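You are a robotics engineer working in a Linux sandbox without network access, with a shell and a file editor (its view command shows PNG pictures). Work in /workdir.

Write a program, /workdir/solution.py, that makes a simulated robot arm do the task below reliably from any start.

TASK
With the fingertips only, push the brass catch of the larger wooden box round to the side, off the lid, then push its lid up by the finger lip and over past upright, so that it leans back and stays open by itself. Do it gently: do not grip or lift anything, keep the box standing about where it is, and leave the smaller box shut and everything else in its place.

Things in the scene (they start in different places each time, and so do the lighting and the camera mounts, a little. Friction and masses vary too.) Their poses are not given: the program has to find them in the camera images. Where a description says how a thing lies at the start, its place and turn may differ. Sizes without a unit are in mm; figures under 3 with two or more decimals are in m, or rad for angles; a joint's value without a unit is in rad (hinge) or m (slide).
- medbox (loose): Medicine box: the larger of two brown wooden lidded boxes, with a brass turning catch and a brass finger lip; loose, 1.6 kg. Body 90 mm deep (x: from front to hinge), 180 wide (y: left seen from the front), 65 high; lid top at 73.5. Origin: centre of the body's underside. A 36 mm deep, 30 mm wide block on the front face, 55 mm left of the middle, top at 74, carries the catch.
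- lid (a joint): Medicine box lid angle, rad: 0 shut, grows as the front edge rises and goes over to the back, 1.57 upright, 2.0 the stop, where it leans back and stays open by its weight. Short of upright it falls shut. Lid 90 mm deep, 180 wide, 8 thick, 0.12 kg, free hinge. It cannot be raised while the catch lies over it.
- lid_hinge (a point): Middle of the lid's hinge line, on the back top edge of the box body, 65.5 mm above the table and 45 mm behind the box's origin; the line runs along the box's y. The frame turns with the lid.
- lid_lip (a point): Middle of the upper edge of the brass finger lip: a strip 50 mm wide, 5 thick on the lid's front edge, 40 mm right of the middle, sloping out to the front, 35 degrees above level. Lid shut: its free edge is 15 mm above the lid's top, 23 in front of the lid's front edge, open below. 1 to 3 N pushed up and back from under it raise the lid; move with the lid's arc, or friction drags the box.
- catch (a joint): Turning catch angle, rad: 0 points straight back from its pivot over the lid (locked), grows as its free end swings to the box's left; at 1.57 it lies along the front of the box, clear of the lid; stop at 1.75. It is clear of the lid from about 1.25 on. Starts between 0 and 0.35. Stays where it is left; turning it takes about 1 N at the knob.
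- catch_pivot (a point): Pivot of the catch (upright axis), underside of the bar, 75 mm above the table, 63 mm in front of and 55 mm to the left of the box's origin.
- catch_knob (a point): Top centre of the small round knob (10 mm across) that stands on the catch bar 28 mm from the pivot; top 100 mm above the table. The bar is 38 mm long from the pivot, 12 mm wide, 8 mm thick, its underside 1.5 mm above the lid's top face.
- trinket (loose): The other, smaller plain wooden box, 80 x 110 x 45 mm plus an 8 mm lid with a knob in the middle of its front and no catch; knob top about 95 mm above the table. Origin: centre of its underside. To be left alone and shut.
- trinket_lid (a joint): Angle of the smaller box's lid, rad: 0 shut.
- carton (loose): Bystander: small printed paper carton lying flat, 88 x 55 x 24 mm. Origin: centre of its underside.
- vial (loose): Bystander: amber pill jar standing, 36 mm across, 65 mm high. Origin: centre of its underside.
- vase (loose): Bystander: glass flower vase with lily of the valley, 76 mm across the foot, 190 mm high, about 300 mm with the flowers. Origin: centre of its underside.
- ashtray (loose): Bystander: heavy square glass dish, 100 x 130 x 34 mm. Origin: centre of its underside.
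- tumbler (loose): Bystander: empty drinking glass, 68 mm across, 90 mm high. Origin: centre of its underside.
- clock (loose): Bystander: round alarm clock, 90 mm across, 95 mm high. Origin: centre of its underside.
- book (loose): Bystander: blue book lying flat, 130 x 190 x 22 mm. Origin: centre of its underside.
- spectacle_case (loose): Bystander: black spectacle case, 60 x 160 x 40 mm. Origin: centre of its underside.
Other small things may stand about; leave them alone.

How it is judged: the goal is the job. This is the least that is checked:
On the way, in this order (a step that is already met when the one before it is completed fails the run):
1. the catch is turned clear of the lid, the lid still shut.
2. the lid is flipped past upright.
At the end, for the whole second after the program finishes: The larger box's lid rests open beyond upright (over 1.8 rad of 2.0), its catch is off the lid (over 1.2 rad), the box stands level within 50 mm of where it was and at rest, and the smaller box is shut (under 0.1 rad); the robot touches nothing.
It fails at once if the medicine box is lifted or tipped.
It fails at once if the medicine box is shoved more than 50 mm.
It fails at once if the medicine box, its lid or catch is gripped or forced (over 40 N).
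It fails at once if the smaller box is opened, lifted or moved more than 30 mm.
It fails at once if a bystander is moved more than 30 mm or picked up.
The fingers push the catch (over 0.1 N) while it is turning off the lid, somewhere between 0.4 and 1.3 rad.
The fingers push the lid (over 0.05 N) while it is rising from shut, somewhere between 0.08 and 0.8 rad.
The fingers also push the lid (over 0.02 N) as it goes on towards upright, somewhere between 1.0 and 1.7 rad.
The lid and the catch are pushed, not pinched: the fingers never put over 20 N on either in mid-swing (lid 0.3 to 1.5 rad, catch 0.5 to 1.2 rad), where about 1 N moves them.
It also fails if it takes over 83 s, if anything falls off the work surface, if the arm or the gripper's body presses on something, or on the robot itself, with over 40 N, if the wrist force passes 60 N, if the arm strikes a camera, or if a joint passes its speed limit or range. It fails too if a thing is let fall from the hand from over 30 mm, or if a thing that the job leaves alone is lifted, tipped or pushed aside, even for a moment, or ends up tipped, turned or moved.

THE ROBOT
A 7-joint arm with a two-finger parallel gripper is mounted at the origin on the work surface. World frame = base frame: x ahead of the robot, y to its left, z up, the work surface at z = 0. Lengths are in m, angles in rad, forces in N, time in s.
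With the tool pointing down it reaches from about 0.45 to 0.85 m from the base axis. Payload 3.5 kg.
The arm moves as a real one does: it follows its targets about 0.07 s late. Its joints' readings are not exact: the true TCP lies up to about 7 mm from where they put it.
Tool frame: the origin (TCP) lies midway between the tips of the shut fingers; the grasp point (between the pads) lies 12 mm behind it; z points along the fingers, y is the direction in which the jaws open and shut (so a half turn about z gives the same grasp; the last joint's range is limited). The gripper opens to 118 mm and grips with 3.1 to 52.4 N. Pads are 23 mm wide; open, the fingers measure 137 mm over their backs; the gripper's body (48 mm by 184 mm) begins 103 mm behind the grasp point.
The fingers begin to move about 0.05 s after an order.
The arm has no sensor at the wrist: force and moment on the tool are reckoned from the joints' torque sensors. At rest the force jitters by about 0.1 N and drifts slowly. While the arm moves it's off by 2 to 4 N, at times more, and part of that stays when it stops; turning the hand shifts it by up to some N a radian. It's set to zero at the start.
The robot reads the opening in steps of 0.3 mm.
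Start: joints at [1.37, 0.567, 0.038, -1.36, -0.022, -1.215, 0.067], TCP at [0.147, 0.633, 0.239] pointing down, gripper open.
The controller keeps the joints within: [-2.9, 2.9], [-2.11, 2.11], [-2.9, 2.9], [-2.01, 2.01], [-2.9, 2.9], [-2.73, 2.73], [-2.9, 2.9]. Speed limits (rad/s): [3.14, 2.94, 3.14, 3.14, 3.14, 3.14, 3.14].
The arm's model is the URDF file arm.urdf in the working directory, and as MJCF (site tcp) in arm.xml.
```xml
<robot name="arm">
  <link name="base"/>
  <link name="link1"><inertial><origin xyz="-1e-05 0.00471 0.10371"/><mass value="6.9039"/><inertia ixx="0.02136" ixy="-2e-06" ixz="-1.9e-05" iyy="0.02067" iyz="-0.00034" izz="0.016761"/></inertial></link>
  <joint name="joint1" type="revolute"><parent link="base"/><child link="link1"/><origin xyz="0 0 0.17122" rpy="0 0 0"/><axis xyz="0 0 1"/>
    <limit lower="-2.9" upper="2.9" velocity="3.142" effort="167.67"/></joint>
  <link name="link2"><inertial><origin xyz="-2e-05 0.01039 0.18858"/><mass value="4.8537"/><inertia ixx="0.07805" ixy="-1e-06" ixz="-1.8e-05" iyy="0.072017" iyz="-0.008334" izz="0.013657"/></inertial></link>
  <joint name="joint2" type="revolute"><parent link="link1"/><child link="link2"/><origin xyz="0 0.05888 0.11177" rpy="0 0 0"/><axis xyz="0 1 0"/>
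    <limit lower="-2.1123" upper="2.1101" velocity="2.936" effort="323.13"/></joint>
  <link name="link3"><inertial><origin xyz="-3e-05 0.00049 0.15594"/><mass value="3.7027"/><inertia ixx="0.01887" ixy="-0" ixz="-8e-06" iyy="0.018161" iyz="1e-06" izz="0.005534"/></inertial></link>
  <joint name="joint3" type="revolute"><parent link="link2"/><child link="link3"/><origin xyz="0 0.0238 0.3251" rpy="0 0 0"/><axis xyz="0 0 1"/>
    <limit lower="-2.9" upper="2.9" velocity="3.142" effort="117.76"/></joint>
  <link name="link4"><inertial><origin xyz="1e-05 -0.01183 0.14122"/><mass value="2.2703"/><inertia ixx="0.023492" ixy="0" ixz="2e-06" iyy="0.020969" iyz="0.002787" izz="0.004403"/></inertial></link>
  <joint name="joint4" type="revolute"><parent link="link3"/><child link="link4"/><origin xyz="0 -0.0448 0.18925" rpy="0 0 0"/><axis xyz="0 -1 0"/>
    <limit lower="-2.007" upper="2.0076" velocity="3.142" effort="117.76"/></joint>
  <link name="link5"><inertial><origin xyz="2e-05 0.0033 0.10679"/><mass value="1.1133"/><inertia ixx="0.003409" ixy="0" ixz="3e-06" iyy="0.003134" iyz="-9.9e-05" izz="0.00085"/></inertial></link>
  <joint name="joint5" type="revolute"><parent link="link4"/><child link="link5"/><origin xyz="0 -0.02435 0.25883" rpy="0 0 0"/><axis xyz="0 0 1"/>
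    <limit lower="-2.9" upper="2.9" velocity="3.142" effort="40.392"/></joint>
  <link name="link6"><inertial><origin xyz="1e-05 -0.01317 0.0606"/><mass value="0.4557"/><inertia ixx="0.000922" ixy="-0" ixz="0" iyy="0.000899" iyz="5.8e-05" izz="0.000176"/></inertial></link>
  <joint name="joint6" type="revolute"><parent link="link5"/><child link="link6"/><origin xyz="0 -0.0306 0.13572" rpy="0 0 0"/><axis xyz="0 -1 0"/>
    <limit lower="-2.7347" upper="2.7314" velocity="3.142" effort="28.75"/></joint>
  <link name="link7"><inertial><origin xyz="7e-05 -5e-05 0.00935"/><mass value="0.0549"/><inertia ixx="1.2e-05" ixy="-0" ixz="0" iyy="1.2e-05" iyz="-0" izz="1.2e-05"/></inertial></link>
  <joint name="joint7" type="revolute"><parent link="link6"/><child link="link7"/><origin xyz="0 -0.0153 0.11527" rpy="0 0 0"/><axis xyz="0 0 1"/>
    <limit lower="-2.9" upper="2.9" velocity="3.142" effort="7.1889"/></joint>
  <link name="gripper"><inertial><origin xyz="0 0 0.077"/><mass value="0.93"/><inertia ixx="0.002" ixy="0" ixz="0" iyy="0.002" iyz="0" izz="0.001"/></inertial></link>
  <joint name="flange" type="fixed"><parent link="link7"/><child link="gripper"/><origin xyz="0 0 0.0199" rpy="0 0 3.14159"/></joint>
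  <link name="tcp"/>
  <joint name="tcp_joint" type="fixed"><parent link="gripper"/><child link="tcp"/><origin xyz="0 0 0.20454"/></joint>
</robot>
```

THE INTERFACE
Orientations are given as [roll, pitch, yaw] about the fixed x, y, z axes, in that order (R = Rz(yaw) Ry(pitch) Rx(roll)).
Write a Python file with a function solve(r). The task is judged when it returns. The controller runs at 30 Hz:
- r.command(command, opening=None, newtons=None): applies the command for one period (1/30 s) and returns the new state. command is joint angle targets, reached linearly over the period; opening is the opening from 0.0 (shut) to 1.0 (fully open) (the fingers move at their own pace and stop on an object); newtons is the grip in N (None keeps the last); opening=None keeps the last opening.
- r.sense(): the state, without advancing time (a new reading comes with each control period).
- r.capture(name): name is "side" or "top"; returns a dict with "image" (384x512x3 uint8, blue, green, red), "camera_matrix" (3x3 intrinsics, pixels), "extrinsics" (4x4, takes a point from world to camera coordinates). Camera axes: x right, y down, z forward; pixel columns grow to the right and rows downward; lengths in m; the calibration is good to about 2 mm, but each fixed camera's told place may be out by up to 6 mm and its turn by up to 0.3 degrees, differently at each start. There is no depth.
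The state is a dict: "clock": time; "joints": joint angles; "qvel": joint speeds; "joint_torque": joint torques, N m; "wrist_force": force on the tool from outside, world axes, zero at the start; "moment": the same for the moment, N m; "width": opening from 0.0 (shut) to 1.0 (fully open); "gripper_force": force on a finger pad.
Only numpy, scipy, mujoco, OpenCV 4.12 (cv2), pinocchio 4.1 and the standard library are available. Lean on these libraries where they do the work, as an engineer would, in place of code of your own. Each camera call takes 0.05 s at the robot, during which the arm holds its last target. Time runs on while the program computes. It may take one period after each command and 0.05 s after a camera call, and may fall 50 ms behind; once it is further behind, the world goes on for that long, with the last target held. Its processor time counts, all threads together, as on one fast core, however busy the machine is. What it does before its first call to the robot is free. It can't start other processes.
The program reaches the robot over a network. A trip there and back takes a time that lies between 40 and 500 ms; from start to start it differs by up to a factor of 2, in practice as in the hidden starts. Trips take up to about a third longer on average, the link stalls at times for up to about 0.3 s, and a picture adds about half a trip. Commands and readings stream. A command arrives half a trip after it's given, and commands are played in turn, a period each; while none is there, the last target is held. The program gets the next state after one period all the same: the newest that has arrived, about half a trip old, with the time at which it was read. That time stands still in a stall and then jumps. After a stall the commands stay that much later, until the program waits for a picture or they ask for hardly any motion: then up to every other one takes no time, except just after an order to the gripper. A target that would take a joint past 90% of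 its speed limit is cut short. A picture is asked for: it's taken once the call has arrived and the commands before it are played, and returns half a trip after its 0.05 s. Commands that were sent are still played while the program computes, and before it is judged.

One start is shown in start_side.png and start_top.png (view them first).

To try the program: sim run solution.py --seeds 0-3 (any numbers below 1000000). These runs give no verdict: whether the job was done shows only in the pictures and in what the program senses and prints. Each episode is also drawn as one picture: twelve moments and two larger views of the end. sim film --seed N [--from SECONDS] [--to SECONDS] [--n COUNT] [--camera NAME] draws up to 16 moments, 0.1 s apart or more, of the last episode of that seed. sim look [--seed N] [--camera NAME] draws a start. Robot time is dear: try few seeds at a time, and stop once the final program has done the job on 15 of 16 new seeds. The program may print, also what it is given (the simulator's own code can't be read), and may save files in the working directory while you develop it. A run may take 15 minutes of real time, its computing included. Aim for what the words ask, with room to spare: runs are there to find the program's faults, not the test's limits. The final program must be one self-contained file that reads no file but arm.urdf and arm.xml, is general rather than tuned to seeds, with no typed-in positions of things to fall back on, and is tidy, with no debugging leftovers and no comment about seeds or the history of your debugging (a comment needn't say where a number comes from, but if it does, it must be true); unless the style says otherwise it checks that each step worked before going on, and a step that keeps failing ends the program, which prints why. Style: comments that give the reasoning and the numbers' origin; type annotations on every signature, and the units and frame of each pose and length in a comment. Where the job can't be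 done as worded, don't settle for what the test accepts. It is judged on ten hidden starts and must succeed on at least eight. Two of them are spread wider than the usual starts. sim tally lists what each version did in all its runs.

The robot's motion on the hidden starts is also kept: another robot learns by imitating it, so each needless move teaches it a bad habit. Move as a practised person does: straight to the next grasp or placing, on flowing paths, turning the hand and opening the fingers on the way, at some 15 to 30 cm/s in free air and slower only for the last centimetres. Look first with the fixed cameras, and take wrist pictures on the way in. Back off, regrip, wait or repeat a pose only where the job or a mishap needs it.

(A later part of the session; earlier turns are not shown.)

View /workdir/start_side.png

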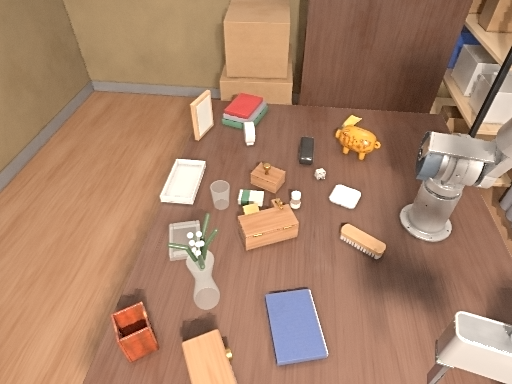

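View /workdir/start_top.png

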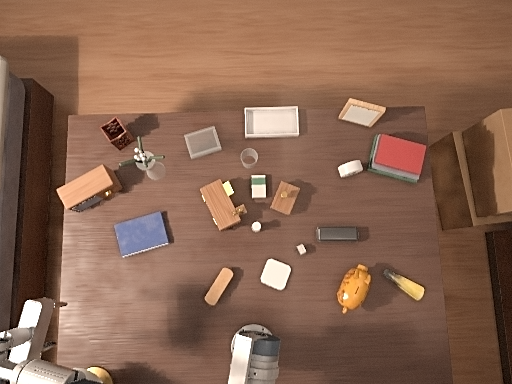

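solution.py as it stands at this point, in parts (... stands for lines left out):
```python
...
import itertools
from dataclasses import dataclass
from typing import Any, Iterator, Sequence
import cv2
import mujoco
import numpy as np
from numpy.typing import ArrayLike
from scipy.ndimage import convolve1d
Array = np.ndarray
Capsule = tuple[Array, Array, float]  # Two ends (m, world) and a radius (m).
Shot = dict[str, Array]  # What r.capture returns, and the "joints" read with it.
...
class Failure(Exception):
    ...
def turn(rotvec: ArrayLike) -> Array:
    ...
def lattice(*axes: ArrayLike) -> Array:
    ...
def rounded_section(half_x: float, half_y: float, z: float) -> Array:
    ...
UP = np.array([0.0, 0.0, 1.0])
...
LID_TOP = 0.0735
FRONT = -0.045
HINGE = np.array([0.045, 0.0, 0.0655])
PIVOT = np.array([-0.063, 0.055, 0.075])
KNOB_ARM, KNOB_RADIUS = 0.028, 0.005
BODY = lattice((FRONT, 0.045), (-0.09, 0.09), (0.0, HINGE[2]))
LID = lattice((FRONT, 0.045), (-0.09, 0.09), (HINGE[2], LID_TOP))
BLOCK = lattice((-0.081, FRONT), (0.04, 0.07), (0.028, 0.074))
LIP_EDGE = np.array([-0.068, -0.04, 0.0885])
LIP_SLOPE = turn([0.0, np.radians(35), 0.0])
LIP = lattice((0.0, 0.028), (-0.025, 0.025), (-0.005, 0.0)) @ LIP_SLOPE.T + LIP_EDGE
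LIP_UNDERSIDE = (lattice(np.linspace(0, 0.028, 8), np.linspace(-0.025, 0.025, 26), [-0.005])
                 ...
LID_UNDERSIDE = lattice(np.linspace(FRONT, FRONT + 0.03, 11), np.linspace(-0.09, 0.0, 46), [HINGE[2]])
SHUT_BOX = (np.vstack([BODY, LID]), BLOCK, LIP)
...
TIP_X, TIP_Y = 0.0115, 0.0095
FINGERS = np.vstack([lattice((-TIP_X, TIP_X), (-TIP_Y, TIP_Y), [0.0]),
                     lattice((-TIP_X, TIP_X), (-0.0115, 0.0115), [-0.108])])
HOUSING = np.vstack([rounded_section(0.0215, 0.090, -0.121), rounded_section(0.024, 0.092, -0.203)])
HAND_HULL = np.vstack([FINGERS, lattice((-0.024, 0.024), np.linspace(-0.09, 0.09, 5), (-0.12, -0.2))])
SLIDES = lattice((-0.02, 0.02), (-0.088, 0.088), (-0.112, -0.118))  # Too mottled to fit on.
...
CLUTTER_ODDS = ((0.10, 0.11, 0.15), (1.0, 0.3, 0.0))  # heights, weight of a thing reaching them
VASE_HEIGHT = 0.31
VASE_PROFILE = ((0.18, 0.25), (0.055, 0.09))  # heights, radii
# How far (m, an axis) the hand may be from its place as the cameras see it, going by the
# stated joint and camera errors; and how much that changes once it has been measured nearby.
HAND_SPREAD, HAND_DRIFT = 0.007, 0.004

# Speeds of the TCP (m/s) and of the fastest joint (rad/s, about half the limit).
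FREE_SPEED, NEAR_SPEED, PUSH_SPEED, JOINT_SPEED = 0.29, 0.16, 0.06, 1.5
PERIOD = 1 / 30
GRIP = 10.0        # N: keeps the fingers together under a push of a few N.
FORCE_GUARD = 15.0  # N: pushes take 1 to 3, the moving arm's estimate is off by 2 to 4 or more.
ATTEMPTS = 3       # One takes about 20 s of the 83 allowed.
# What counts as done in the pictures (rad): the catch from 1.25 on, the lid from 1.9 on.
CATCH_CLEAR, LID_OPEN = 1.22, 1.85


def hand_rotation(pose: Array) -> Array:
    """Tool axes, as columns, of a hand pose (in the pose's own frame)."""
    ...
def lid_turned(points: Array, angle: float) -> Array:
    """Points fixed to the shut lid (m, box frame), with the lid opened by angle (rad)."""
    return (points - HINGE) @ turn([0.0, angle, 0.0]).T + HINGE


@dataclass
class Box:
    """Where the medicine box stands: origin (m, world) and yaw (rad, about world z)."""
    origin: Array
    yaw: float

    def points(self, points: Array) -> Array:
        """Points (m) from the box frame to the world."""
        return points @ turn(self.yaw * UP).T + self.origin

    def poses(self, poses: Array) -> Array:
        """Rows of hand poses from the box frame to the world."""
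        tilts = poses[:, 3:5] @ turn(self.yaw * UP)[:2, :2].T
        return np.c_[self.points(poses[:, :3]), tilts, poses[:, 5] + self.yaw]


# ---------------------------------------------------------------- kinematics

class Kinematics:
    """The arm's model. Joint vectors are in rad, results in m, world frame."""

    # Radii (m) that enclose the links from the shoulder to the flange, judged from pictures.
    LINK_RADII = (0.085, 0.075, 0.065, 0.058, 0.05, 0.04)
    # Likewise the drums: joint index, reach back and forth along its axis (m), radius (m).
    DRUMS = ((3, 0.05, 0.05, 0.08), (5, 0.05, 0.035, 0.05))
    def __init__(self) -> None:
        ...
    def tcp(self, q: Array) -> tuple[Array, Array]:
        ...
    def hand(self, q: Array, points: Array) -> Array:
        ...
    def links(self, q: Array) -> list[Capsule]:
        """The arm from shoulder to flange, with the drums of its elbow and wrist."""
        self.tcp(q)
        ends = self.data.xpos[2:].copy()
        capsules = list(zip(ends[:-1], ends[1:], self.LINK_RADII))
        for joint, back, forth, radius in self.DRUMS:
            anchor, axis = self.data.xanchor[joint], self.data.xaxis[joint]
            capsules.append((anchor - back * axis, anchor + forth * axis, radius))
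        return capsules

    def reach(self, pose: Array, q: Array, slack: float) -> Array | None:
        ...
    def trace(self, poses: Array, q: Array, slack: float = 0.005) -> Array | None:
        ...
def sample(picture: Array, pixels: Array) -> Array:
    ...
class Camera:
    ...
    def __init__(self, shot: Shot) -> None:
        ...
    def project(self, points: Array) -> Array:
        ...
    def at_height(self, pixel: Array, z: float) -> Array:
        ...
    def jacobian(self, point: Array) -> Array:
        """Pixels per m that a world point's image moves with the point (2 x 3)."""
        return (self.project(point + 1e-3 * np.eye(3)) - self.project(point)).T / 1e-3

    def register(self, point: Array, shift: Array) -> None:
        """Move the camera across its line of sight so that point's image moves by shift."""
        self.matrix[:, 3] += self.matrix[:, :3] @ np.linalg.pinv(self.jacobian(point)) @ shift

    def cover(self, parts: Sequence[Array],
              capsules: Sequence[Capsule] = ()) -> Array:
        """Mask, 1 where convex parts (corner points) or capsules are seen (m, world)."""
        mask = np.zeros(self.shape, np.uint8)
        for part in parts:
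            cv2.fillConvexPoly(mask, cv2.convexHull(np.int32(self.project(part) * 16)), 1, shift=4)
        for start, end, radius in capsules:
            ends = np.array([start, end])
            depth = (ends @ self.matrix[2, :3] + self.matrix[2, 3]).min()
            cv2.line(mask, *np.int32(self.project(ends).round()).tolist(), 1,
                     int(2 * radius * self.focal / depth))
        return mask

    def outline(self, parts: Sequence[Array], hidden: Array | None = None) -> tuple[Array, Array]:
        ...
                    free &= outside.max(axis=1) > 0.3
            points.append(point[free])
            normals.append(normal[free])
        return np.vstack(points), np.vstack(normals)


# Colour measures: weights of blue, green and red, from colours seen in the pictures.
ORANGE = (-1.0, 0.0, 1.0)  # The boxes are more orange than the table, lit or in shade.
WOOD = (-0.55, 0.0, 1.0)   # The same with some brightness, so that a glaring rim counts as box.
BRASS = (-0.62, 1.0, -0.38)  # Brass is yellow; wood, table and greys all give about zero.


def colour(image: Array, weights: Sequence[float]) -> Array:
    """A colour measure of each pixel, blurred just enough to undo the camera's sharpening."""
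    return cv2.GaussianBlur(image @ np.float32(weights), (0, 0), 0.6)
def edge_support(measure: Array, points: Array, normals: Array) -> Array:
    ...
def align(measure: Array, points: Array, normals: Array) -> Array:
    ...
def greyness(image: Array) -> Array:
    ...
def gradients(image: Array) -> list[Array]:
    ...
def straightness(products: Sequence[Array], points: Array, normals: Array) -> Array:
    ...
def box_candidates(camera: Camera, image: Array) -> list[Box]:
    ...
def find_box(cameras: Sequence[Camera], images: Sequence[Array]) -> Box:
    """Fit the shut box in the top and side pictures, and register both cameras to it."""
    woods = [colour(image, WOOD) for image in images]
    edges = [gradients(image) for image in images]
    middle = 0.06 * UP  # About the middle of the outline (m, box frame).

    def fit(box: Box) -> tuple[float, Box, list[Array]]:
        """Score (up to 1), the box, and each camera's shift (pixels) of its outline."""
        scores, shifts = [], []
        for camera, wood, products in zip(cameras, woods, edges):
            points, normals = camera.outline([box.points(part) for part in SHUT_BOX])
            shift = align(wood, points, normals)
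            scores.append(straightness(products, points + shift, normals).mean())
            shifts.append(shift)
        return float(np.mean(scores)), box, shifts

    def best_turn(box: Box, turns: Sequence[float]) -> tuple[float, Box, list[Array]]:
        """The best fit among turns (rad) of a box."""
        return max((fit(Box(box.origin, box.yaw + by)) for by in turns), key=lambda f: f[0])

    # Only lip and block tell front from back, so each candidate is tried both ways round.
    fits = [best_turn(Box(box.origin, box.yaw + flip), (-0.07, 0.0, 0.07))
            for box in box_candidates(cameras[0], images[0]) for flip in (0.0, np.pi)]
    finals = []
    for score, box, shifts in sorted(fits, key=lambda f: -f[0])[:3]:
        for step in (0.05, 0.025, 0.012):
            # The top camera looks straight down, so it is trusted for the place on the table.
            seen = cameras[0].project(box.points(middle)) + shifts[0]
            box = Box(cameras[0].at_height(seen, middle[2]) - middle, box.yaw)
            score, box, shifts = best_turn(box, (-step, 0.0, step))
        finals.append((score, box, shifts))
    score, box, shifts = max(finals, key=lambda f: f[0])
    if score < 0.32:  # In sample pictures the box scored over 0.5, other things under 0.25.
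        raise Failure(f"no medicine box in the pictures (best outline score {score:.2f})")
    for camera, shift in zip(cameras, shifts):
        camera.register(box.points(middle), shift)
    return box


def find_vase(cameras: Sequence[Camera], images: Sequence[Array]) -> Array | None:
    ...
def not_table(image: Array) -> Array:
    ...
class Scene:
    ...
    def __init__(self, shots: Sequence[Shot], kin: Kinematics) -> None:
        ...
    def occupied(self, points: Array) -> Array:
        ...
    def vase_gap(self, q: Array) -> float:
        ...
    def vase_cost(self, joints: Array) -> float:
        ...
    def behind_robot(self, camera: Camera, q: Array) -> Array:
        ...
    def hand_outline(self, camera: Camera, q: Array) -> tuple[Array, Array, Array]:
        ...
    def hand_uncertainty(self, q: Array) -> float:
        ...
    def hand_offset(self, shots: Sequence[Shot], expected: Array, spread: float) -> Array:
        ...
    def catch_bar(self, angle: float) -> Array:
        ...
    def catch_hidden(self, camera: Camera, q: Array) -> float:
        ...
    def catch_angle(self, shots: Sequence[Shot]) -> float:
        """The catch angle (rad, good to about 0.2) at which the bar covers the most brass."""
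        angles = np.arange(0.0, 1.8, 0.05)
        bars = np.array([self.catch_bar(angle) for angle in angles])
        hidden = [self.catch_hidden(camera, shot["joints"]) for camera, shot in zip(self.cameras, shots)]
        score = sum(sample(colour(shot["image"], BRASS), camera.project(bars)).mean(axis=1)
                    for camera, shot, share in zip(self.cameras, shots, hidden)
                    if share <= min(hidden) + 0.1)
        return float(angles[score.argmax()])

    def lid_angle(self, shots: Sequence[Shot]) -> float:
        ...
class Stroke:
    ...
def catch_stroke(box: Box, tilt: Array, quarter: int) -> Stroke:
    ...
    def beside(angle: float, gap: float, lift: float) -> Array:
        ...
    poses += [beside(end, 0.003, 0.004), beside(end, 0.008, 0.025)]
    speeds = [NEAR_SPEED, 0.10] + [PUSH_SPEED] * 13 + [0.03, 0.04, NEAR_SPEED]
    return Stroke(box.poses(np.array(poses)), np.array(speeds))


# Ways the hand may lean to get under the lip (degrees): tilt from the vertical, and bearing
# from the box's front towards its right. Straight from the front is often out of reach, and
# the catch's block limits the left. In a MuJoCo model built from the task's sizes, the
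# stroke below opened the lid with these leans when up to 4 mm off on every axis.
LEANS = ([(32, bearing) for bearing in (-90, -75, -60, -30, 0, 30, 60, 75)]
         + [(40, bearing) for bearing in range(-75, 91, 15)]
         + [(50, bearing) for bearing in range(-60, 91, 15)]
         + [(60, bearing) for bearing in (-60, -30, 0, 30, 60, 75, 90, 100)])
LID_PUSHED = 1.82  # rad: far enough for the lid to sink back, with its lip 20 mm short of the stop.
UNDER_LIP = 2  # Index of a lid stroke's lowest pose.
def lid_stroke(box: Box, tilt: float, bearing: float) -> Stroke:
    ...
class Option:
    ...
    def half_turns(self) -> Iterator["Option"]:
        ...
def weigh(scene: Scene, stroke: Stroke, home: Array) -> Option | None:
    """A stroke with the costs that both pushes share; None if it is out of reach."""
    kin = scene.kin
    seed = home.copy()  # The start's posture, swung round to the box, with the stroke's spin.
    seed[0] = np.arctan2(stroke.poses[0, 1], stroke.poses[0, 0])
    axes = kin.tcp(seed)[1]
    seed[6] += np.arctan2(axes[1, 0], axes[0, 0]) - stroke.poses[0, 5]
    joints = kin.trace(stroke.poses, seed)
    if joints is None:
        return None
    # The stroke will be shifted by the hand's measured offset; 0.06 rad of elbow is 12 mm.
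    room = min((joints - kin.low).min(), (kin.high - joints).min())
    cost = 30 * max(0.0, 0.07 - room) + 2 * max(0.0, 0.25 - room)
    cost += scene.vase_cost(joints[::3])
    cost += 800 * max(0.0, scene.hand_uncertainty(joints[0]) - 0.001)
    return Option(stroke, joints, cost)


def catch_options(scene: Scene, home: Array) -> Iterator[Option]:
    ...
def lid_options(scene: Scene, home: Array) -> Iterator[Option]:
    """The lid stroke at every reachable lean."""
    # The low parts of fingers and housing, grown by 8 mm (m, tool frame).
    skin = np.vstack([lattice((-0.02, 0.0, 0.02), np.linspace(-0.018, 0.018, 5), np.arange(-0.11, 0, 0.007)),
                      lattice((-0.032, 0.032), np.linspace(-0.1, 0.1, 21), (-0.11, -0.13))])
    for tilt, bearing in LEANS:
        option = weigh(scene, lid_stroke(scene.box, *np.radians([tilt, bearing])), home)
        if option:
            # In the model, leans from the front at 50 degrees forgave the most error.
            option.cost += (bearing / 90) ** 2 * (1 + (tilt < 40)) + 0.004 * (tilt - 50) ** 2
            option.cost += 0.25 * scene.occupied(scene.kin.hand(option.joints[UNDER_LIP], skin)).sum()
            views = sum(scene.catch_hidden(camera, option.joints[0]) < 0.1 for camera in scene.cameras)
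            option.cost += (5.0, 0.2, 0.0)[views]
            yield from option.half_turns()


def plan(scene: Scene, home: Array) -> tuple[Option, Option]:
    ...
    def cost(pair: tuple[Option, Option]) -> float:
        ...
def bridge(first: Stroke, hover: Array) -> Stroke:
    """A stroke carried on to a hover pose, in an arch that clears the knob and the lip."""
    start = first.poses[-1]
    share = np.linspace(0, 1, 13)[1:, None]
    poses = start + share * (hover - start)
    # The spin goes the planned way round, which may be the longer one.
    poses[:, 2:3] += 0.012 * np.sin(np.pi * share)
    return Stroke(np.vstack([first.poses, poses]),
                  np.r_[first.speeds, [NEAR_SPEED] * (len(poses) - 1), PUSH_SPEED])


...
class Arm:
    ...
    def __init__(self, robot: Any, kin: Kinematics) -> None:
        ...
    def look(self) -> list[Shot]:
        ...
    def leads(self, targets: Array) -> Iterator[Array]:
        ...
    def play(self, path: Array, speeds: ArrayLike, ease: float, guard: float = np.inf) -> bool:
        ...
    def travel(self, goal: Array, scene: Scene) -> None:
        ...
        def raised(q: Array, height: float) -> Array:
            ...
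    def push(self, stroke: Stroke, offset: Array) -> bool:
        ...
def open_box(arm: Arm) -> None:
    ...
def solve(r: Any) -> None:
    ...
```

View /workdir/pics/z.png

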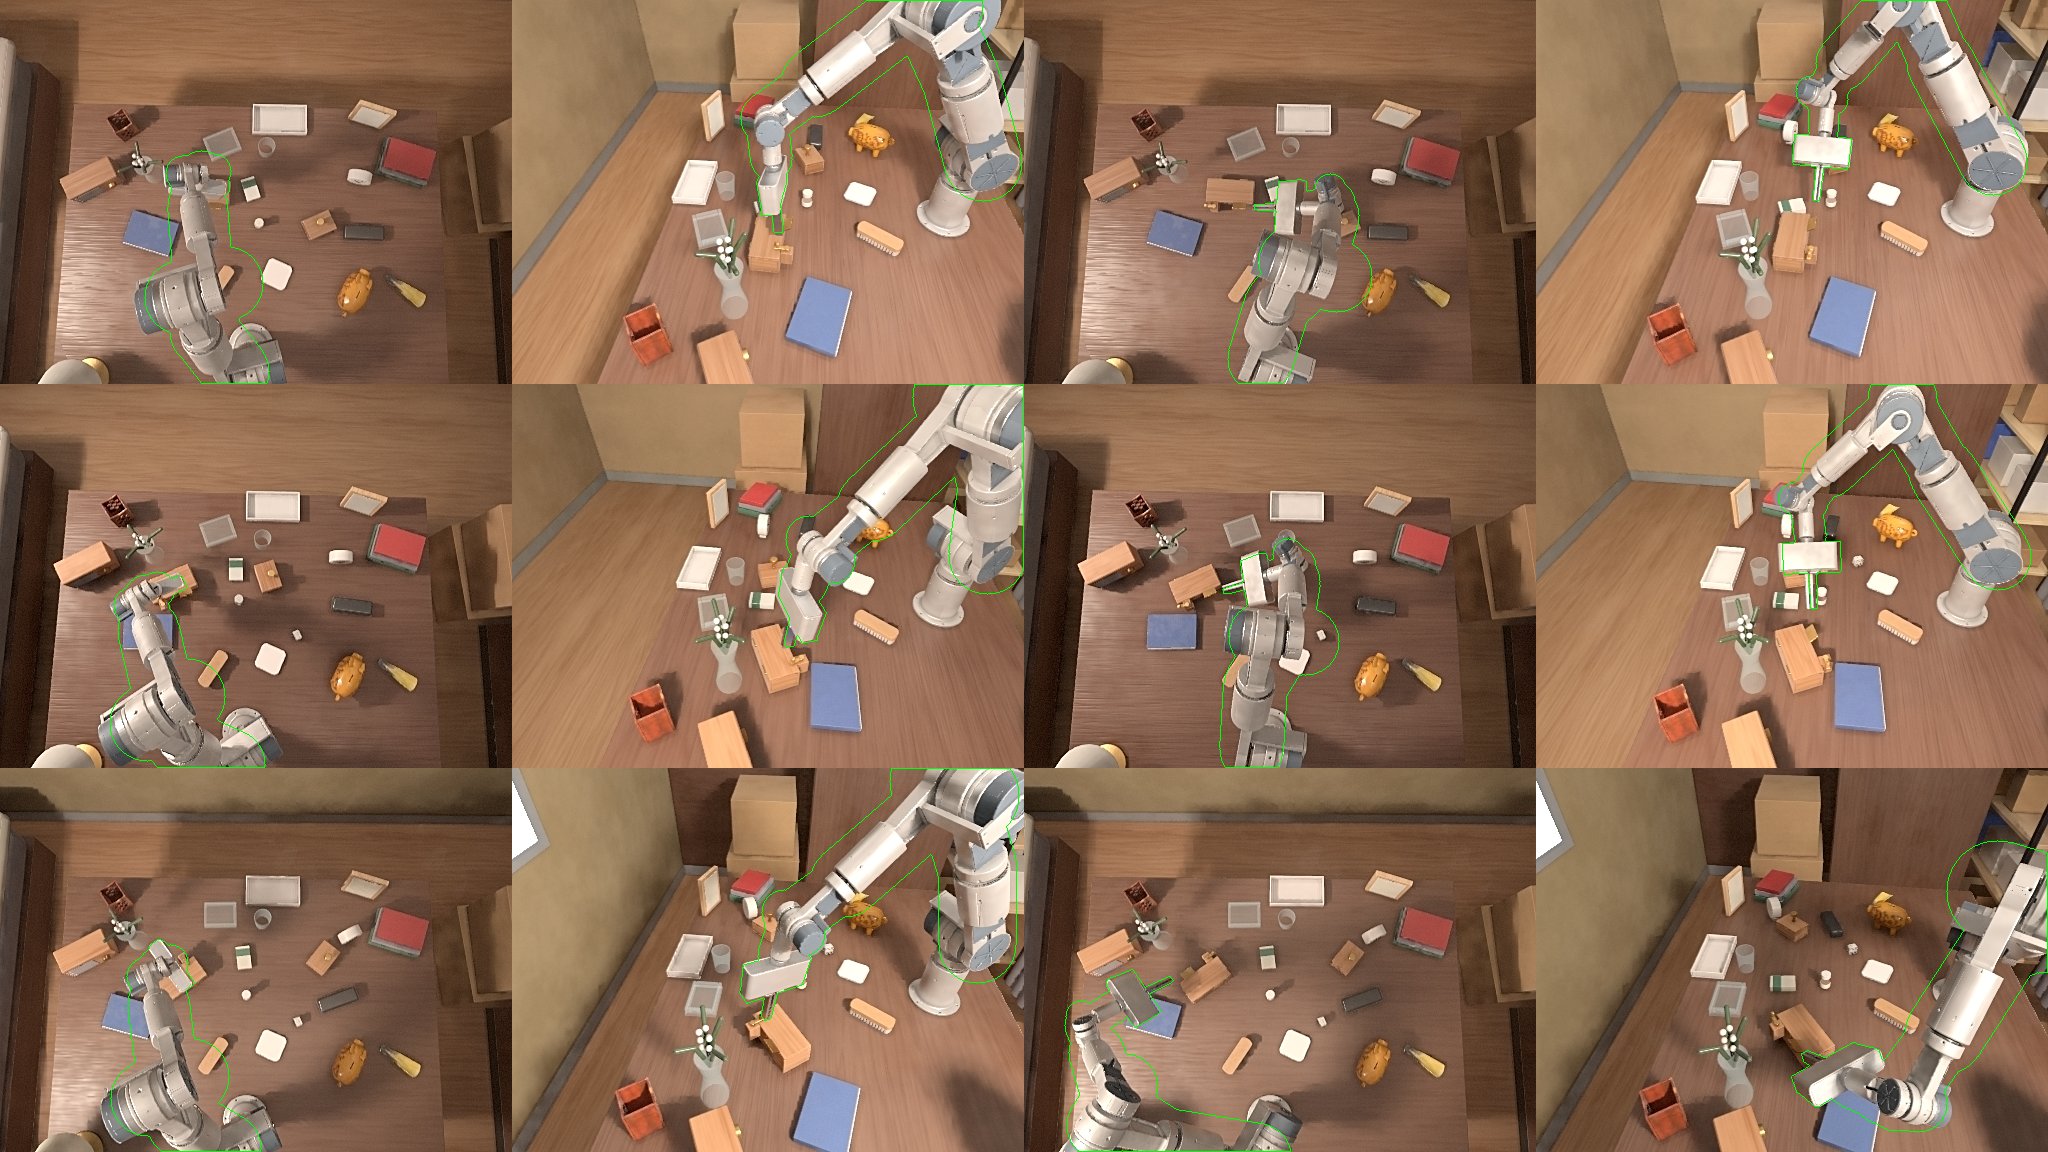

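```bash
cd /workdir; python3 - <<'E'
s=open('solution.py').read()
def rep(a,b):
    global s
    assert a in s,a
    s=s.replace(a,b)
rep("""    # Likewise the drums: joint index, reach back and forth along its axis (m), radius (m).
    DRUMS = ((3, 0.05, 0.05, 0.08), (5, 0.05, 0.035, 0.05))""","""    # Likewise the drums: joint index, both ends' places along that joint's axis (m), radius (m).
    DRUMS = ((3, -0.10, -0.03, 0.075), (5, -0.06, 0.0, 0.042))""")
rep("for joint, back, forth, radius in","for joint, start, end, radius in");rep("(anchor - back * axis, anchor + forth * axis, radius)","(anchor + start * axis, anchor + end * axis, radius)")
rep("# The stroke will be shifted by the hand's measured offset; 0.06 rad of elbow is 12 mm.","# Joints need room (rad) to their limits: the stroke will be shifted by the hand's offset.")
rep("    cost += 800 * max(","    # A hover from which the cameras locate the hand 1 mm worse costs as much as a sideways lean.\n    cost += 800 * max(")
rep("costs as much as a sideways lean","costs about a sideways lean")
rep("the box scored over 0.5, other things under 0.25.","the box scored 0.49 or more, other things 0.26 at most.")
rep("""# the catch's block limits the left. In a MuJoCo model built from the task's sizes, the
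# stroke below opened the lid with these leans when up to 4 mm off on every axis.""","""# the catch's block limits the left. In a MuJoCo model built from the task's sizes, these
# leans raised the lid with under 10 N even when the stroke was 4 mm off on every axis.""")
rep("# In the model, leans from the front at 50 degrees forgave the most error.","# Leans from the front at about 50 degrees reach furthest under the lip for their depth;\n            # steep ones from the side only just hold it.")
rep("# Leans from the front at about 50 degrees reach furthest under the lip for their depth;\n            # steep ones from the side only just hold it.","# From the front at about 50 degrees the tips stay high, and the housing does too;\n            # steep leans from a side only just hold the lip.")
rep("""    skin = np.vstack([lattice((-0.02, 0.0, 0.02), np.linspace(-0.018, 0.018, 5), np.arange(-0.11, 0, 0.007)),
                      lattice((-0.032, 0.032), np.linspace(-0.1, 0.1, 21), (-0.11, -0.13))])""","""    skin = np.vstack([
        lattice((-0.02, 0.0, 0.02), np.linspace(-0.018, 0.018, 5), np.arange(-0.11, 0, 0.007)),
        lattice((-0.032, 0.032), np.linspace(-0.1, 0.1, 21), (-0.11, -0.13))])""")
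rep("""        hidden = [self.catch_hidden(camera, shot["joints"]) for camera, shot in zip(self.cameras, shots)]""","""        hidden = [self.catch_hidden(camera, shot["joints"])
                  for camera, shot in zip(self.cameras, shots)]""")
rep("""    def cover(self, parts: Sequence[Array],
              capsules: Sequence[Capsule] = ()) -> Array:""","""    def cover(self, parts: Sequence[Array], capsules: Sequence[Capsule] = ()) -> Array:""")
rep("    # The spin goes the planned way round, which may be the longer one.\n    poses[:, 2:3] += 0.012 * np.sin(np.pi * share)\n","    poses[:, 2:3] += 0.012 * np.sin(np.pi * share)  # m: the tips' corners dip as the hand tilts.\n")
rep("""GRIP = 10.0        # N""","""GRIP = 10.0         # N""");rep("ATTEMPTS = 3       #","ATTEMPTS = 3        #")
rep("-0.055, 0.09))","-0.055, 0.09))") if False else None
rep("ORANGE = (-1.0, 0.0, 1.0)  #","ORANGE = (-1.0, 0.0, 1.0)    #");rep("WOOD = (-0.55, 0.0, 1.0)   #","WOOD = (-0.55, 0.0, 1.0)     #")
open('solution.py','w').write(s)
E
sed -n '/^def edge_support/,/^def lid_stroke/p' solution.py
cat > dev/fault.py <<'E'
import sys;sys.path.insert(0,'/workdir')
import numpy as np, solution as S
def solve(r):
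    op=S.Arm.push;n=[0];ol=S.lid_stroke
    def push(self,st,off):
        n[0]+=1
        if n[0]==1: off=off-[0,0,.022]      # pass over the knob
        if n[0]==3:                          # stop with the lid upright
            p=st.poses.copy();d=p[-2]-p[-4];p[-3]-=d*.4;p[-2:]-=d*.8;st=S.Stroke(p,st.speeds)
        return op(self,st,off)
    S.Arm.push=push;S.solve(r)
E
sim run dev/fault.py --seeds 20
```

```text
def edge_support(measure: Array, points: Array, normals: Array) -> Array:
    """How clearly (-1 to 1) the measure drops outwards across each outline point.

    It saturates at about 25 grey levels, so that no single glint outvotes the rest.
    """
    return np.tanh((sample(measure, points - 0.8 * normals)
                    - sample(measure, points + 0.8 * normals)) / 25.0)


def align(measure: Array, points: Array, normals: Array) -> Array:
    """The shift (pixels) that best lays an outline on the edges of a colour measure."""
    shift = np.zeros(2)
    for half, count in ((6, 13), (0.75, 5), (0.2, 5)):  # The cameras disagree by up to about 5.
        steps = np.linspace(-half, half, count)
        trials = shift + lattice(steps, steps)
        support = edge_support(measure, points + trials[:, None], normals)
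        shift = trials[support.clip(0.0).sum(axis=1).argmax()]
    return shift


def greyness(image: Array) -> Array:
    """Blue against red whatever the shading, scaled so that hand and table are some 50 apart."""
    return 200 * np.log((colour(image, (1, 0, 0)) + 10) / (colour(image, (0, 0, 1)) + 10))


def gradients(image: Array) -> list[Array]:
    """Products xx, xy and yy of the colour's change over 1.6 pixels, summed over the channels."""
    smooth = cv2.GaussianBlur(np.float32(image), (0, 0), 0.6)
    x, y = cv2.Scharr(smooth, -1, 1, 0) / 20, cv2.Scharr(smooth, -1, 0, 1) / 20
    return [(a * b).sum(axis=2) for a, b in ((x, x), (x, y), (y, y))]


def straightness(products: Sequence[Array], points: Array, normals: Array) -> Array:
    """How much (-1 to 1) the colour changes across an outline rather than along it.

    Unlike edge_support it is near zero on a thing of another shape, however vivid, and it
    does not mind which side is the brighter. Changes under about 20 grey levels count little.
    """
    xx, xy, yy = (sample(product, points) for product in products)
    across = xx * normals[:, 0] ** 2 + 2 * xy * normals.prod(axis=1) + yy * normals[:, 1] ** 2
    along = xx + yy - across
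    return (across - 2 * along) / (across + 2 * along + 400)


def box_candidates(camera: Camera, image: Array) -> list[Box]:
    """The six places within the arm's reach that look most like the box from above."""
    cell = 0.005  # m per cell of a world map at the height of the lid
    x, y = np.meshgrid(np.arange(0.15, 1.0, cell), np.arange(-0.7, 0.7, cell))
    pixels = camera.project(np.dstack([x, y, np.full_like(x, LID_TOP)]))
    wood = sample(colour(image, ORANGE), pixels)
    yaws = np.arange(48) * np.pi / 24
    scores = []
    for yaw in yaws:
        shape = np.zeros((53, 53), np.uint8)
        for part in SHUT_BOX:
            corners = Box(np.zeros(3), yaw).points(part)[:, :2] / cell + 26
            cv2.fillConvexPoly(shape, cv2.convexHull(np.int32(corners * 16)), 1, shift=4)
        # Contrast between a 15 mm band just inside the outline and one just outside.
        inner = shape - cv2.erode(shape, np.ones((7, 7)))
        outer = cv2.dilate(shape, np.ones((7, 7))) - shape
        scores.append(cv2.filter2D(wood, -1, np.float32(inner / inner.sum() - outer / outer.sum())))
    best, best_yaw = np.max(scores, axis=0), yaws[np.argmax(scores, axis=0)]
    best[np.hypot(x, y) > 0.88] = -np.inf
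    found = []
    for _ in range(6):
        peak = np.unravel_index(best.argmax(), best.shape)
        found.append(Box(np.array([x[peak], y[peak], 0.0]), best_yaw[peak]))
        best[np.hypot(x - x[peak], y - y[peak]) < 0.10] = -np.inf
    return found


def find_box(cameras: Sequence[Camera], images: Sequence[Array]) -> Box:
    """Fit the shut box in the top and side pictures, and register both cameras to it."""
    woods = [colour(image, WOOD) for image in images]
    edges = [gradients(image) for image in images]
    middle = 0.06 * UP  # About the middle of the outline (m, box frame).

    def fit(box: Box) -> tuple[float, Box, list[Array]]:
        """Score (up to 1), the box, and each camera's shift (pixels) of its outline."""
        scores, shifts = [], []
        for camera, wood, products in zip(cameras, woods, edges):
            points, normals = camera.outline([box.points(part) for part in SHUT_BOX])
            shift = align(wood, points, normals)
            scores.append(straightness(products, points + shift, normals).mean())
            shifts.append(shift)
        return float(np.mean(scores)), box, shifts

    def best_turn(box: Box, turns: Sequence[float]) -> tuple[float, Box, list[Array]]:
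        """The best fit among turns (rad) of a box."""
        return max((fit(Box(box.origin, box.yaw + by)) for by in turns), key=lambda f: f[0])

    # Only lip and block tell front from back, so each candidate is tried both ways round.
    fits = [best_turn(Box(box.origin, box.yaw + flip), (-0.07, 0.0, 0.07))
            for box in box_candidates(cameras[0], images[0]) for flip in (0.0, np.pi)]
    finals = []
    for score, box, shifts in sorted(fits, key=lambda f: -f[0])[:3]:
        for step in (0.05, 0.025, 0.012):
            # The top camera looks straight down, so it is trusted for the place on the table.
            seen = cameras[0].project(box.points(middle)) + shifts[0]
            box = Box(cameras[0].at_height(seen, middle[2]) - middle, box.yaw)
            score, box, shifts = best_turn(box, (-step, 0.0, step))
        finals.append((score, box, shifts))
    score, box, shifts = max(finals, key=lambda f: f[0])
    if score < 0.32:  # In sample pictures the box scored 0.49 or more, other things 0.26 at most.
        raise Failure(f"no medicine box in the pictures (best outline score {score:.2f})")
    for camera, shift in zip(cameras, shifts):
        camera.register(box.points(middle), shift)
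    return box


def find_vase(cameras: Sequence[Camera], images: Sequence[Array]) -> Array | None:
    """Where the vase stands (x, y; m, world): where both cameras see leaves 0.24 m up."""
    x, y = np.meshgrid(np.arange(0.0, 1.1, 0.01), np.arange(-0.8, 0.8, 0.01))
    plane = np.dstack([x, y, np.full_like(x, 0.24)])
    both = np.ones_like(x)
    for camera, image in zip(cameras, images):
        blue, green, red = np.moveaxis(cv2.GaussianBlur(np.float32(image), (0, 0), 0.6), 2, 0)
        # The leaves are a dull olive, nearly grey under glare. Printed greens are bluish,
        # but blend to olive at their rims, so their surroundings are left out too.
        printed = cv2.dilate(np.uint8(green - red > np.maximum(red - blue, 0) + 4), np.ones((9, 9)))
        leaves = np.float32((green > 0.86 * red) & (green < 190) & (red - blue > 0.12 * green)
                            & (2 * green - red - blue > 0.04 * green) & (printed == 0))
        both *= sample(cv2.GaussianBlur(leaves, (0, 0), 9), camera.project(plane))
    peak = np.unravel_index(both.argmax(), both.shape)
    return plane[peak][:2] if both[peak] > 1e-4 else None


def not_table(image: Array) -> Array:
    """Mask, 1 where a pixel is brighter, bluer or more orange than the table round it.

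    Shadows are none of these, so they count as free table.
    """
    near = cv2.GaussianBlur(image, (0, 0), 0.8) + np.float32(5)
    table = cv2.medianBlur(image, 81) + np.float32(5)
    ratio = np.log(near / table)
    return np.uint8((ratio.mean(axis=2) > 0.17) | (ratio[..., 0] - ratio[..., 2] > 0.14)
                    | ((near - table) @ np.float32(ORANGE) > 16))


class Scene:
    """What one top and one side picture, taken with the arm out of the way, tell of the table."""

    def __init__(self, shots: Sequence[Shot], kin: Kinematics) -> None:
        self.kin = kin
        self.cameras = [Camera(shot) for shot in shots]
        images = [shot["image"] for shot in shots]
        self.box = find_box(self.cameras, images)
        self.vase = find_vase(self.cameras, images)
        self.backdrop = [gradients(image) for image in images]
        self.things = [not_table(image) for image in images]
        own = self.cameras[0].cover([self.box.points(part) for part in SHUT_BOX])
        self.things[0][cv2.dilate(own, np.ones((5, 5))) > 0] = 0

    def occupied(self, points: Array) -> Array:
        """How likely (0 to 1) points (m, world) lie in a thing: both cameras must see one there."""
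        seen = [sample(things, camera.project(points)) > 0
                for camera, things in zip(self.cameras, self.things)]
        return (seen[0] & seen[1]) * np.interp(points[:, 2], *CLUTTER_ODDS)

    def vase_gap(self, q: Array) -> float:
        """About how far (m) the robot at joints q is from the vase and its flowers."""
        if self.vase is None:
            return np.inf
        balls = [np.c_[self.kin.hand(q, HAND_HULL), np.zeros(len(HAND_HULL))]]
        balls += [np.linspace([*start, radius], [*end, radius], 4)
                  for start, end, radius in self.kin.links(q)]
        x, y, z, radius = np.vstack(balls).T
        beside = np.hypot(x - self.vase[0], y - self.vase[1]) - np.interp(z, *VASE_PROFILE)
        return float((np.maximum(beside, z - VASE_HEIGHT) - radius).min())

    def vase_cost(self, joints: Array) -> float:
        """A planning cost for passing the vase within 30 mm, and a steep one for brushing it."""
        gap = min(self.vase_gap(q) for q in joints)
        return 50 * max(0.0, 0.03 - gap) + 200 * max(0.0, -gap)

    def behind_robot(self, camera: Camera, q: Array) -> Array:
        """Mask, 1 where the robot at joints q hides the table."""
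        return camera.cover([self.kin.hand(q, part) for part in (FINGERS, HOUSING, SLIDES)],
                            self.kin.links(q))

    def hand_outline(self, camera: Camera, q: Array) -> tuple[Array, Array, Array]:
        """The hand's outline (points, normals) clear of the arm, and its pixels per m (2 x 3)."""
        hidden = camera.cover([self.kin.hand(q, SLIDES)], self.kin.links(q))
        points, normals = camera.outline([self.kin.hand(q, part) for part in (FINGERS, HOUSING)],
                                         hidden)
        return points, normals, camera.jacobian(self.kin.hand(q, -0.1 * UP))

    def hand_uncertainty(self, q: Array) -> float:
        """How well (m, worst direction) pictures would locate the hand at joints q."""
        information = np.eye(3) / HAND_SPREAD ** 2
        for camera in self.cameras:
            _, normals, jacobian = self.hand_outline(camera, q)
            rows = normals @ jacobian / 1.5  # Pixels of error a point; neighbours err alike.
            information += rows.T @ rows
        return float(np.linalg.eigvalsh(information)[0] ** -0.5)

    def hand_offset(self, shots: Sequence[Shot], expected: Array, spread: float) -> Array:
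        """How far (m, world) the hand is seen from where its joints put it.

        Every offset within 20 mm is weighed by how well the outline then fits both pictures
        at once, and by its distance from the expected offset, known to within spread (m).
        """
        steps = np.linspace(-0.02, 0.02, 41)
        offsets = np.stack(np.meshgrid(steps, steps, steps), axis=-1).reshape(41, -1, 3)
        belief = -0.5 * (((offsets - expected) / spread) ** 2).sum(axis=-1)
        shifts = np.linspace(-10, 10, 41)  # pixels, in half steps
        shifts = np.dstack(np.meshgrid(shifts, shifts)).reshape(-1, 1, 2)
        for camera, backdrop, shot in zip(self.cameras, self.backdrop, shots):
            points, normals, jacobian = self.hand_outline(camera, shot["joints"])
            if len(points):
                # Edges that were there before the hand came are not the hand's.
                fit = (straightness(gradients(shot["image"]), points + shifts, normals)
                       - straightness(backdrop, points + shifts, normals).clip(0.0)
                       + edge_support(greyness(shot["image"]), points + shifts, normals))
                evidence = np.float32(fit.sum(axis=1).reshape(41, 41)) / 4  # Neighbours err alike.
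                belief += sample(evidence, 2 * (offsets @ jacobian.T + 10))
        weights = np.exp(belief - belief.max()).ravel()
        return weights @ offsets.reshape(-1, 3) / weights.sum()

    def catch_bar(self, angle: float) -> Array:
        """Points (m, world) on the outer part of the catch's bar, at a catch angle (rad)."""
        top = lattice(np.linspace(0.014, 0.036, 7), (-0.003, 0.0, 0.003), [0.007])
        return self.box.points(top @ turn(angle * UP).T + PIVOT)

    def catch_hidden(self, camera: Camera, q: Array) -> float:
        """The share of the catch's swing that the robot at joints q hides from a camera."""
        swing = np.vstack([self.catch_bar(angle) for angle in (0.0, 0.8, 1.6)])
        return float(sample(self.behind_robot(camera, q), camera.project(swing)).mean())

    def catch_angle(self, shots: Sequence[Shot]) -> float:
        """The catch angle (rad, good to about 0.2) at which the bar covers the most brass."""
        angles = np.arange(0.0, 1.8, 0.05)
        bars = np.array([self.catch_bar(angle) for angle in angles])
        hidden = [self.catch_hidden(camera, shot["joints"])
                  for camera, shot in zip(self.cameras, shots)]
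        score = sum(sample(colour(shot["image"], BRASS), camera.project(bars)).mean(axis=1)
                    for camera, shot, share in zip(self.cameras, shots, hidden)
                    if share <= min(hidden) + 0.1)
        return float(angles[score.argmax()])

    def lid_angle(self, shots: Sequence[Shot]) -> float:
        """The lid angle (rad) at which the box's outline fits the pictures best."""
        angles = np.linspace(0.0, 2.0, 21)
        score = np.zeros(len(angles))
        for camera, shot in zip(self.cameras, shots):
            wood, hidden = colour(shot["image"], WOOD), self.behind_robot(camera, shot["joints"])
            for i, angle in enumerate(angles):
                parts = (BODY, BLOCK, lid_turned(LID, angle), lid_turned(LIP, angle))
                points, normals = camera.outline([self.box.points(p) for p in parts], hidden)
                if len(points):
                    score[i] += edge_support(wood, points, normals).sum()
        return float(angles[score.argmax()])


# ---------------------------------------------------------------- planning

@dataclass
class Stroke:
    """A push: hand poses (world), from a hover clear of everything to a place clear again."""
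    poses: Array
    speeds: Array  # m/s on the way to each pose


def catch_stroke(box: Box, tilt: Array, quarter: int) -> Stroke:
    """Come down beside the knob and walk it round, one flat side of the tips square to it.

    tilt is the hand's (rad, box frame); quarter counts quarter turns of spin, which picks
    the side that pushes.
    """
    contact_z = 0.096  # The tips end 5 mm lower: midway from the bar (83 mm) to the knob's top (100).
    half = TIP_X if quarter % 2 else TIP_Y

    def beside(angle: float, gap: float, lift: float) -> Array:
        """Pose (box frame) a gap (m) short of the knob at a catch angle (rad), raised by lift."""
        pose = np.r_[0.0, 0.0, 0.0, tilt, angle + quarter * np.pi / 2]
        centre = PIVOT + turn(angle * UP) @ [KNOB_ARM, -KNOB_RADIUS - half - gap, 0.0]
        pose[:3] = [*centre[:2], contact_z + lift] + 0.005 * hand_rotation(pose)[:, 2]
        return pose

    # The push ends at 1.55 rad, 8 mm past clear (1.25) and 6 mm short of the stop (1.75).
    end = 1.55
    poses = [beside(0.0, 0.012, 0.032), beside(0.0, 0.010, 0.015), beside(0.0, 0.008, 0.0)]
    poses += [beside(angle, 0.0, 0.0) for angle in np.linspace(0.0, end, 13)]
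    poses += [beside(end, 0.003, 0.004), beside(end, 0.008, 0.025)]
    speeds = [NEAR_SPEED, 0.10] + [PUSH_SPEED] * 13 + [0.03, 0.04, NEAR_SPEED]
    return Stroke(box.poses(np.array(poses)), np.array(speeds))


# Ways the hand may lean to get under the lip (degrees): tilt from the vertical, and bearing
# from the box's front towards its right. Straight from the front is often out of reach, and
# the catch's block limits the left. In a MuJoCo model built from the task's sizes, these
# leans raised the lid with under 10 N even when the stroke was 4 mm off on every axis.
LEANS = ([(32, bearing) for bearing in (-90, -75, -60, -30, 0, 30, 60, 75)]
         + [(40, bearing) for bearing in range(-75, 91, 15)]
         + [(50, bearing) for bearing in range(-60, 91, 15)]
         + [(60, bearing) for bearing in (-60, -30, 0, 30, 60, 75, 90, 100)])
LID_PUSHED = 1.82  # rad: far enough for the lid to sink back, with its lip 20 mm short of the stop.
UNDER_LIP = 2  # Index of a lid stroke's lowest pose.


def lid_stroke(box: Box, tilt: float, bearing: float) -> Stroke:
seed 20: ran (42.58 s, 1.72 s of it while the program computed)
  peaks (forces smoothed over 0.04 s; joint_speed as a share of its limit): {'wrist_N': 2.96, 'joint_speed': 0.48}
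  printed:
    the catch is not seen clear of the lid (0.20 rad); trying again
    the lid is not leaning back open (1.5 rad); trying again
    done: catch seen at 1.55 rad, lid at 2.0 rad
seed 20 drawn, picture: /workdir/pics/film_49_20.png
1 run
```

```bash
cd /workdir; sed -i 's/The top camera looks straight down, so/The top camera looks almost straight down, so/' solution.py; sed -i 's/so it is trusted for the place on the table\./so it gives the place on the table./' solution.py; sim run solution.py --seeds 1000-1007
```

```text
seed 1000: ran (16.77 s, 0.72 s of it while the program computed)
  peaks (forces smoothed over 0.04 s; joint_speed as a share of its limit): {'wrist_N': 1.89, 'joint_speed': 0.48}
  printed:
    done: catch seen at 1.50 rad, lid at 2.0 rad
seed 1001: ran (16.52 s, 0.88 s of it while the program computed)
  peaks (forces smoothed over 0.04 s; joint_speed as a share of its limit): {'wrist_N': 2.69, 'joint_speed': 0.48}
  printed:
    done: catch seen at 1.55 rad, lid at 2.0 rad
seed 1002: ran (17.3 s, 0.82 s of it while the program computed)
  peaks (forces smoothed over 0.04 s; joint_speed as a share of its limit): {'wrist_N': 2.19, 'joint_speed': 0.48}
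  printed:
    done: catch seen at 1.50 rad, lid at 2.0 rad
seed 1003: ran (16.03 s, 0.88 s of it while the program computed)
  peaks (forces smoothed over 0.04 s; joint_speed as a share of its limit): {'wrist_N': 1.92, 'joint_speed': 0.48}
  printed:
    done: catch seen at 1.40 rad, lid at 2.0 rad
seed 1004: ran (17.13 s, 0.75 s of it while the program computed)
  peaks (forces smoothed over 0.04 s; joint_speed as a share of its limit): {'wrist_N': 2.13, 'joint_speed': 0.48}
  printed:
    done: catch seen at 1.55 rad, lid at 2.0 rad
seed 1005: ran (17.98 s, 0.79 s of it while the program computed)
  peaks (forces smoothed over 0.04 s; joint_speed as a share of its limit): {'wrist_N': 3.26, 'joint_speed': 0.48}
  printed:
    done: catch seen at 1.70 rad, lid at 2.0 rad
seed 1006: ran (17.5 s, 0.87 s of it while the program computed)
  peaks (forces smoothed over 0.04 s; joint_speed as a share of its limit): {'wrist_N': 2.0, 'joint_speed': 0.48}
  printed:
    done: catch seen at 1.45 rad, lid at 2.0 rad
seed 1007: ran (17.5 s, 0.82 s of it while the program computed)
  peaks (forces smoothed over 0.04 s; joint_speed as a share of its limit): {'wrist_N': 2.12, 'joint_speed': 0.48}
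  printed:
    done: catch seen at 1.35 rad, lid at 2.0 rad
seed 1000 drawn, picture: /workdir/pics/film_57_1000.png
seed 1001 drawn, picture: /workdir/pics/film_57_1001.png
seed 1002 drawn, picture: /workdir/pics/film_57_1002.png
seed 1003 drawn, picture: /workdir/pics/film_57_1003.png
seed 1004 drawn, picture: /workdir/pics/film_57_1004.png
seed 1005 drawn, picture: /workdir/pics/film_57_1005.png
seed 1006 drawn, picture: /workdir/pics/film_57_1006.png
seed 1007 drawn, picture: /workdir/pics/film_57_1007.png
8 run
```

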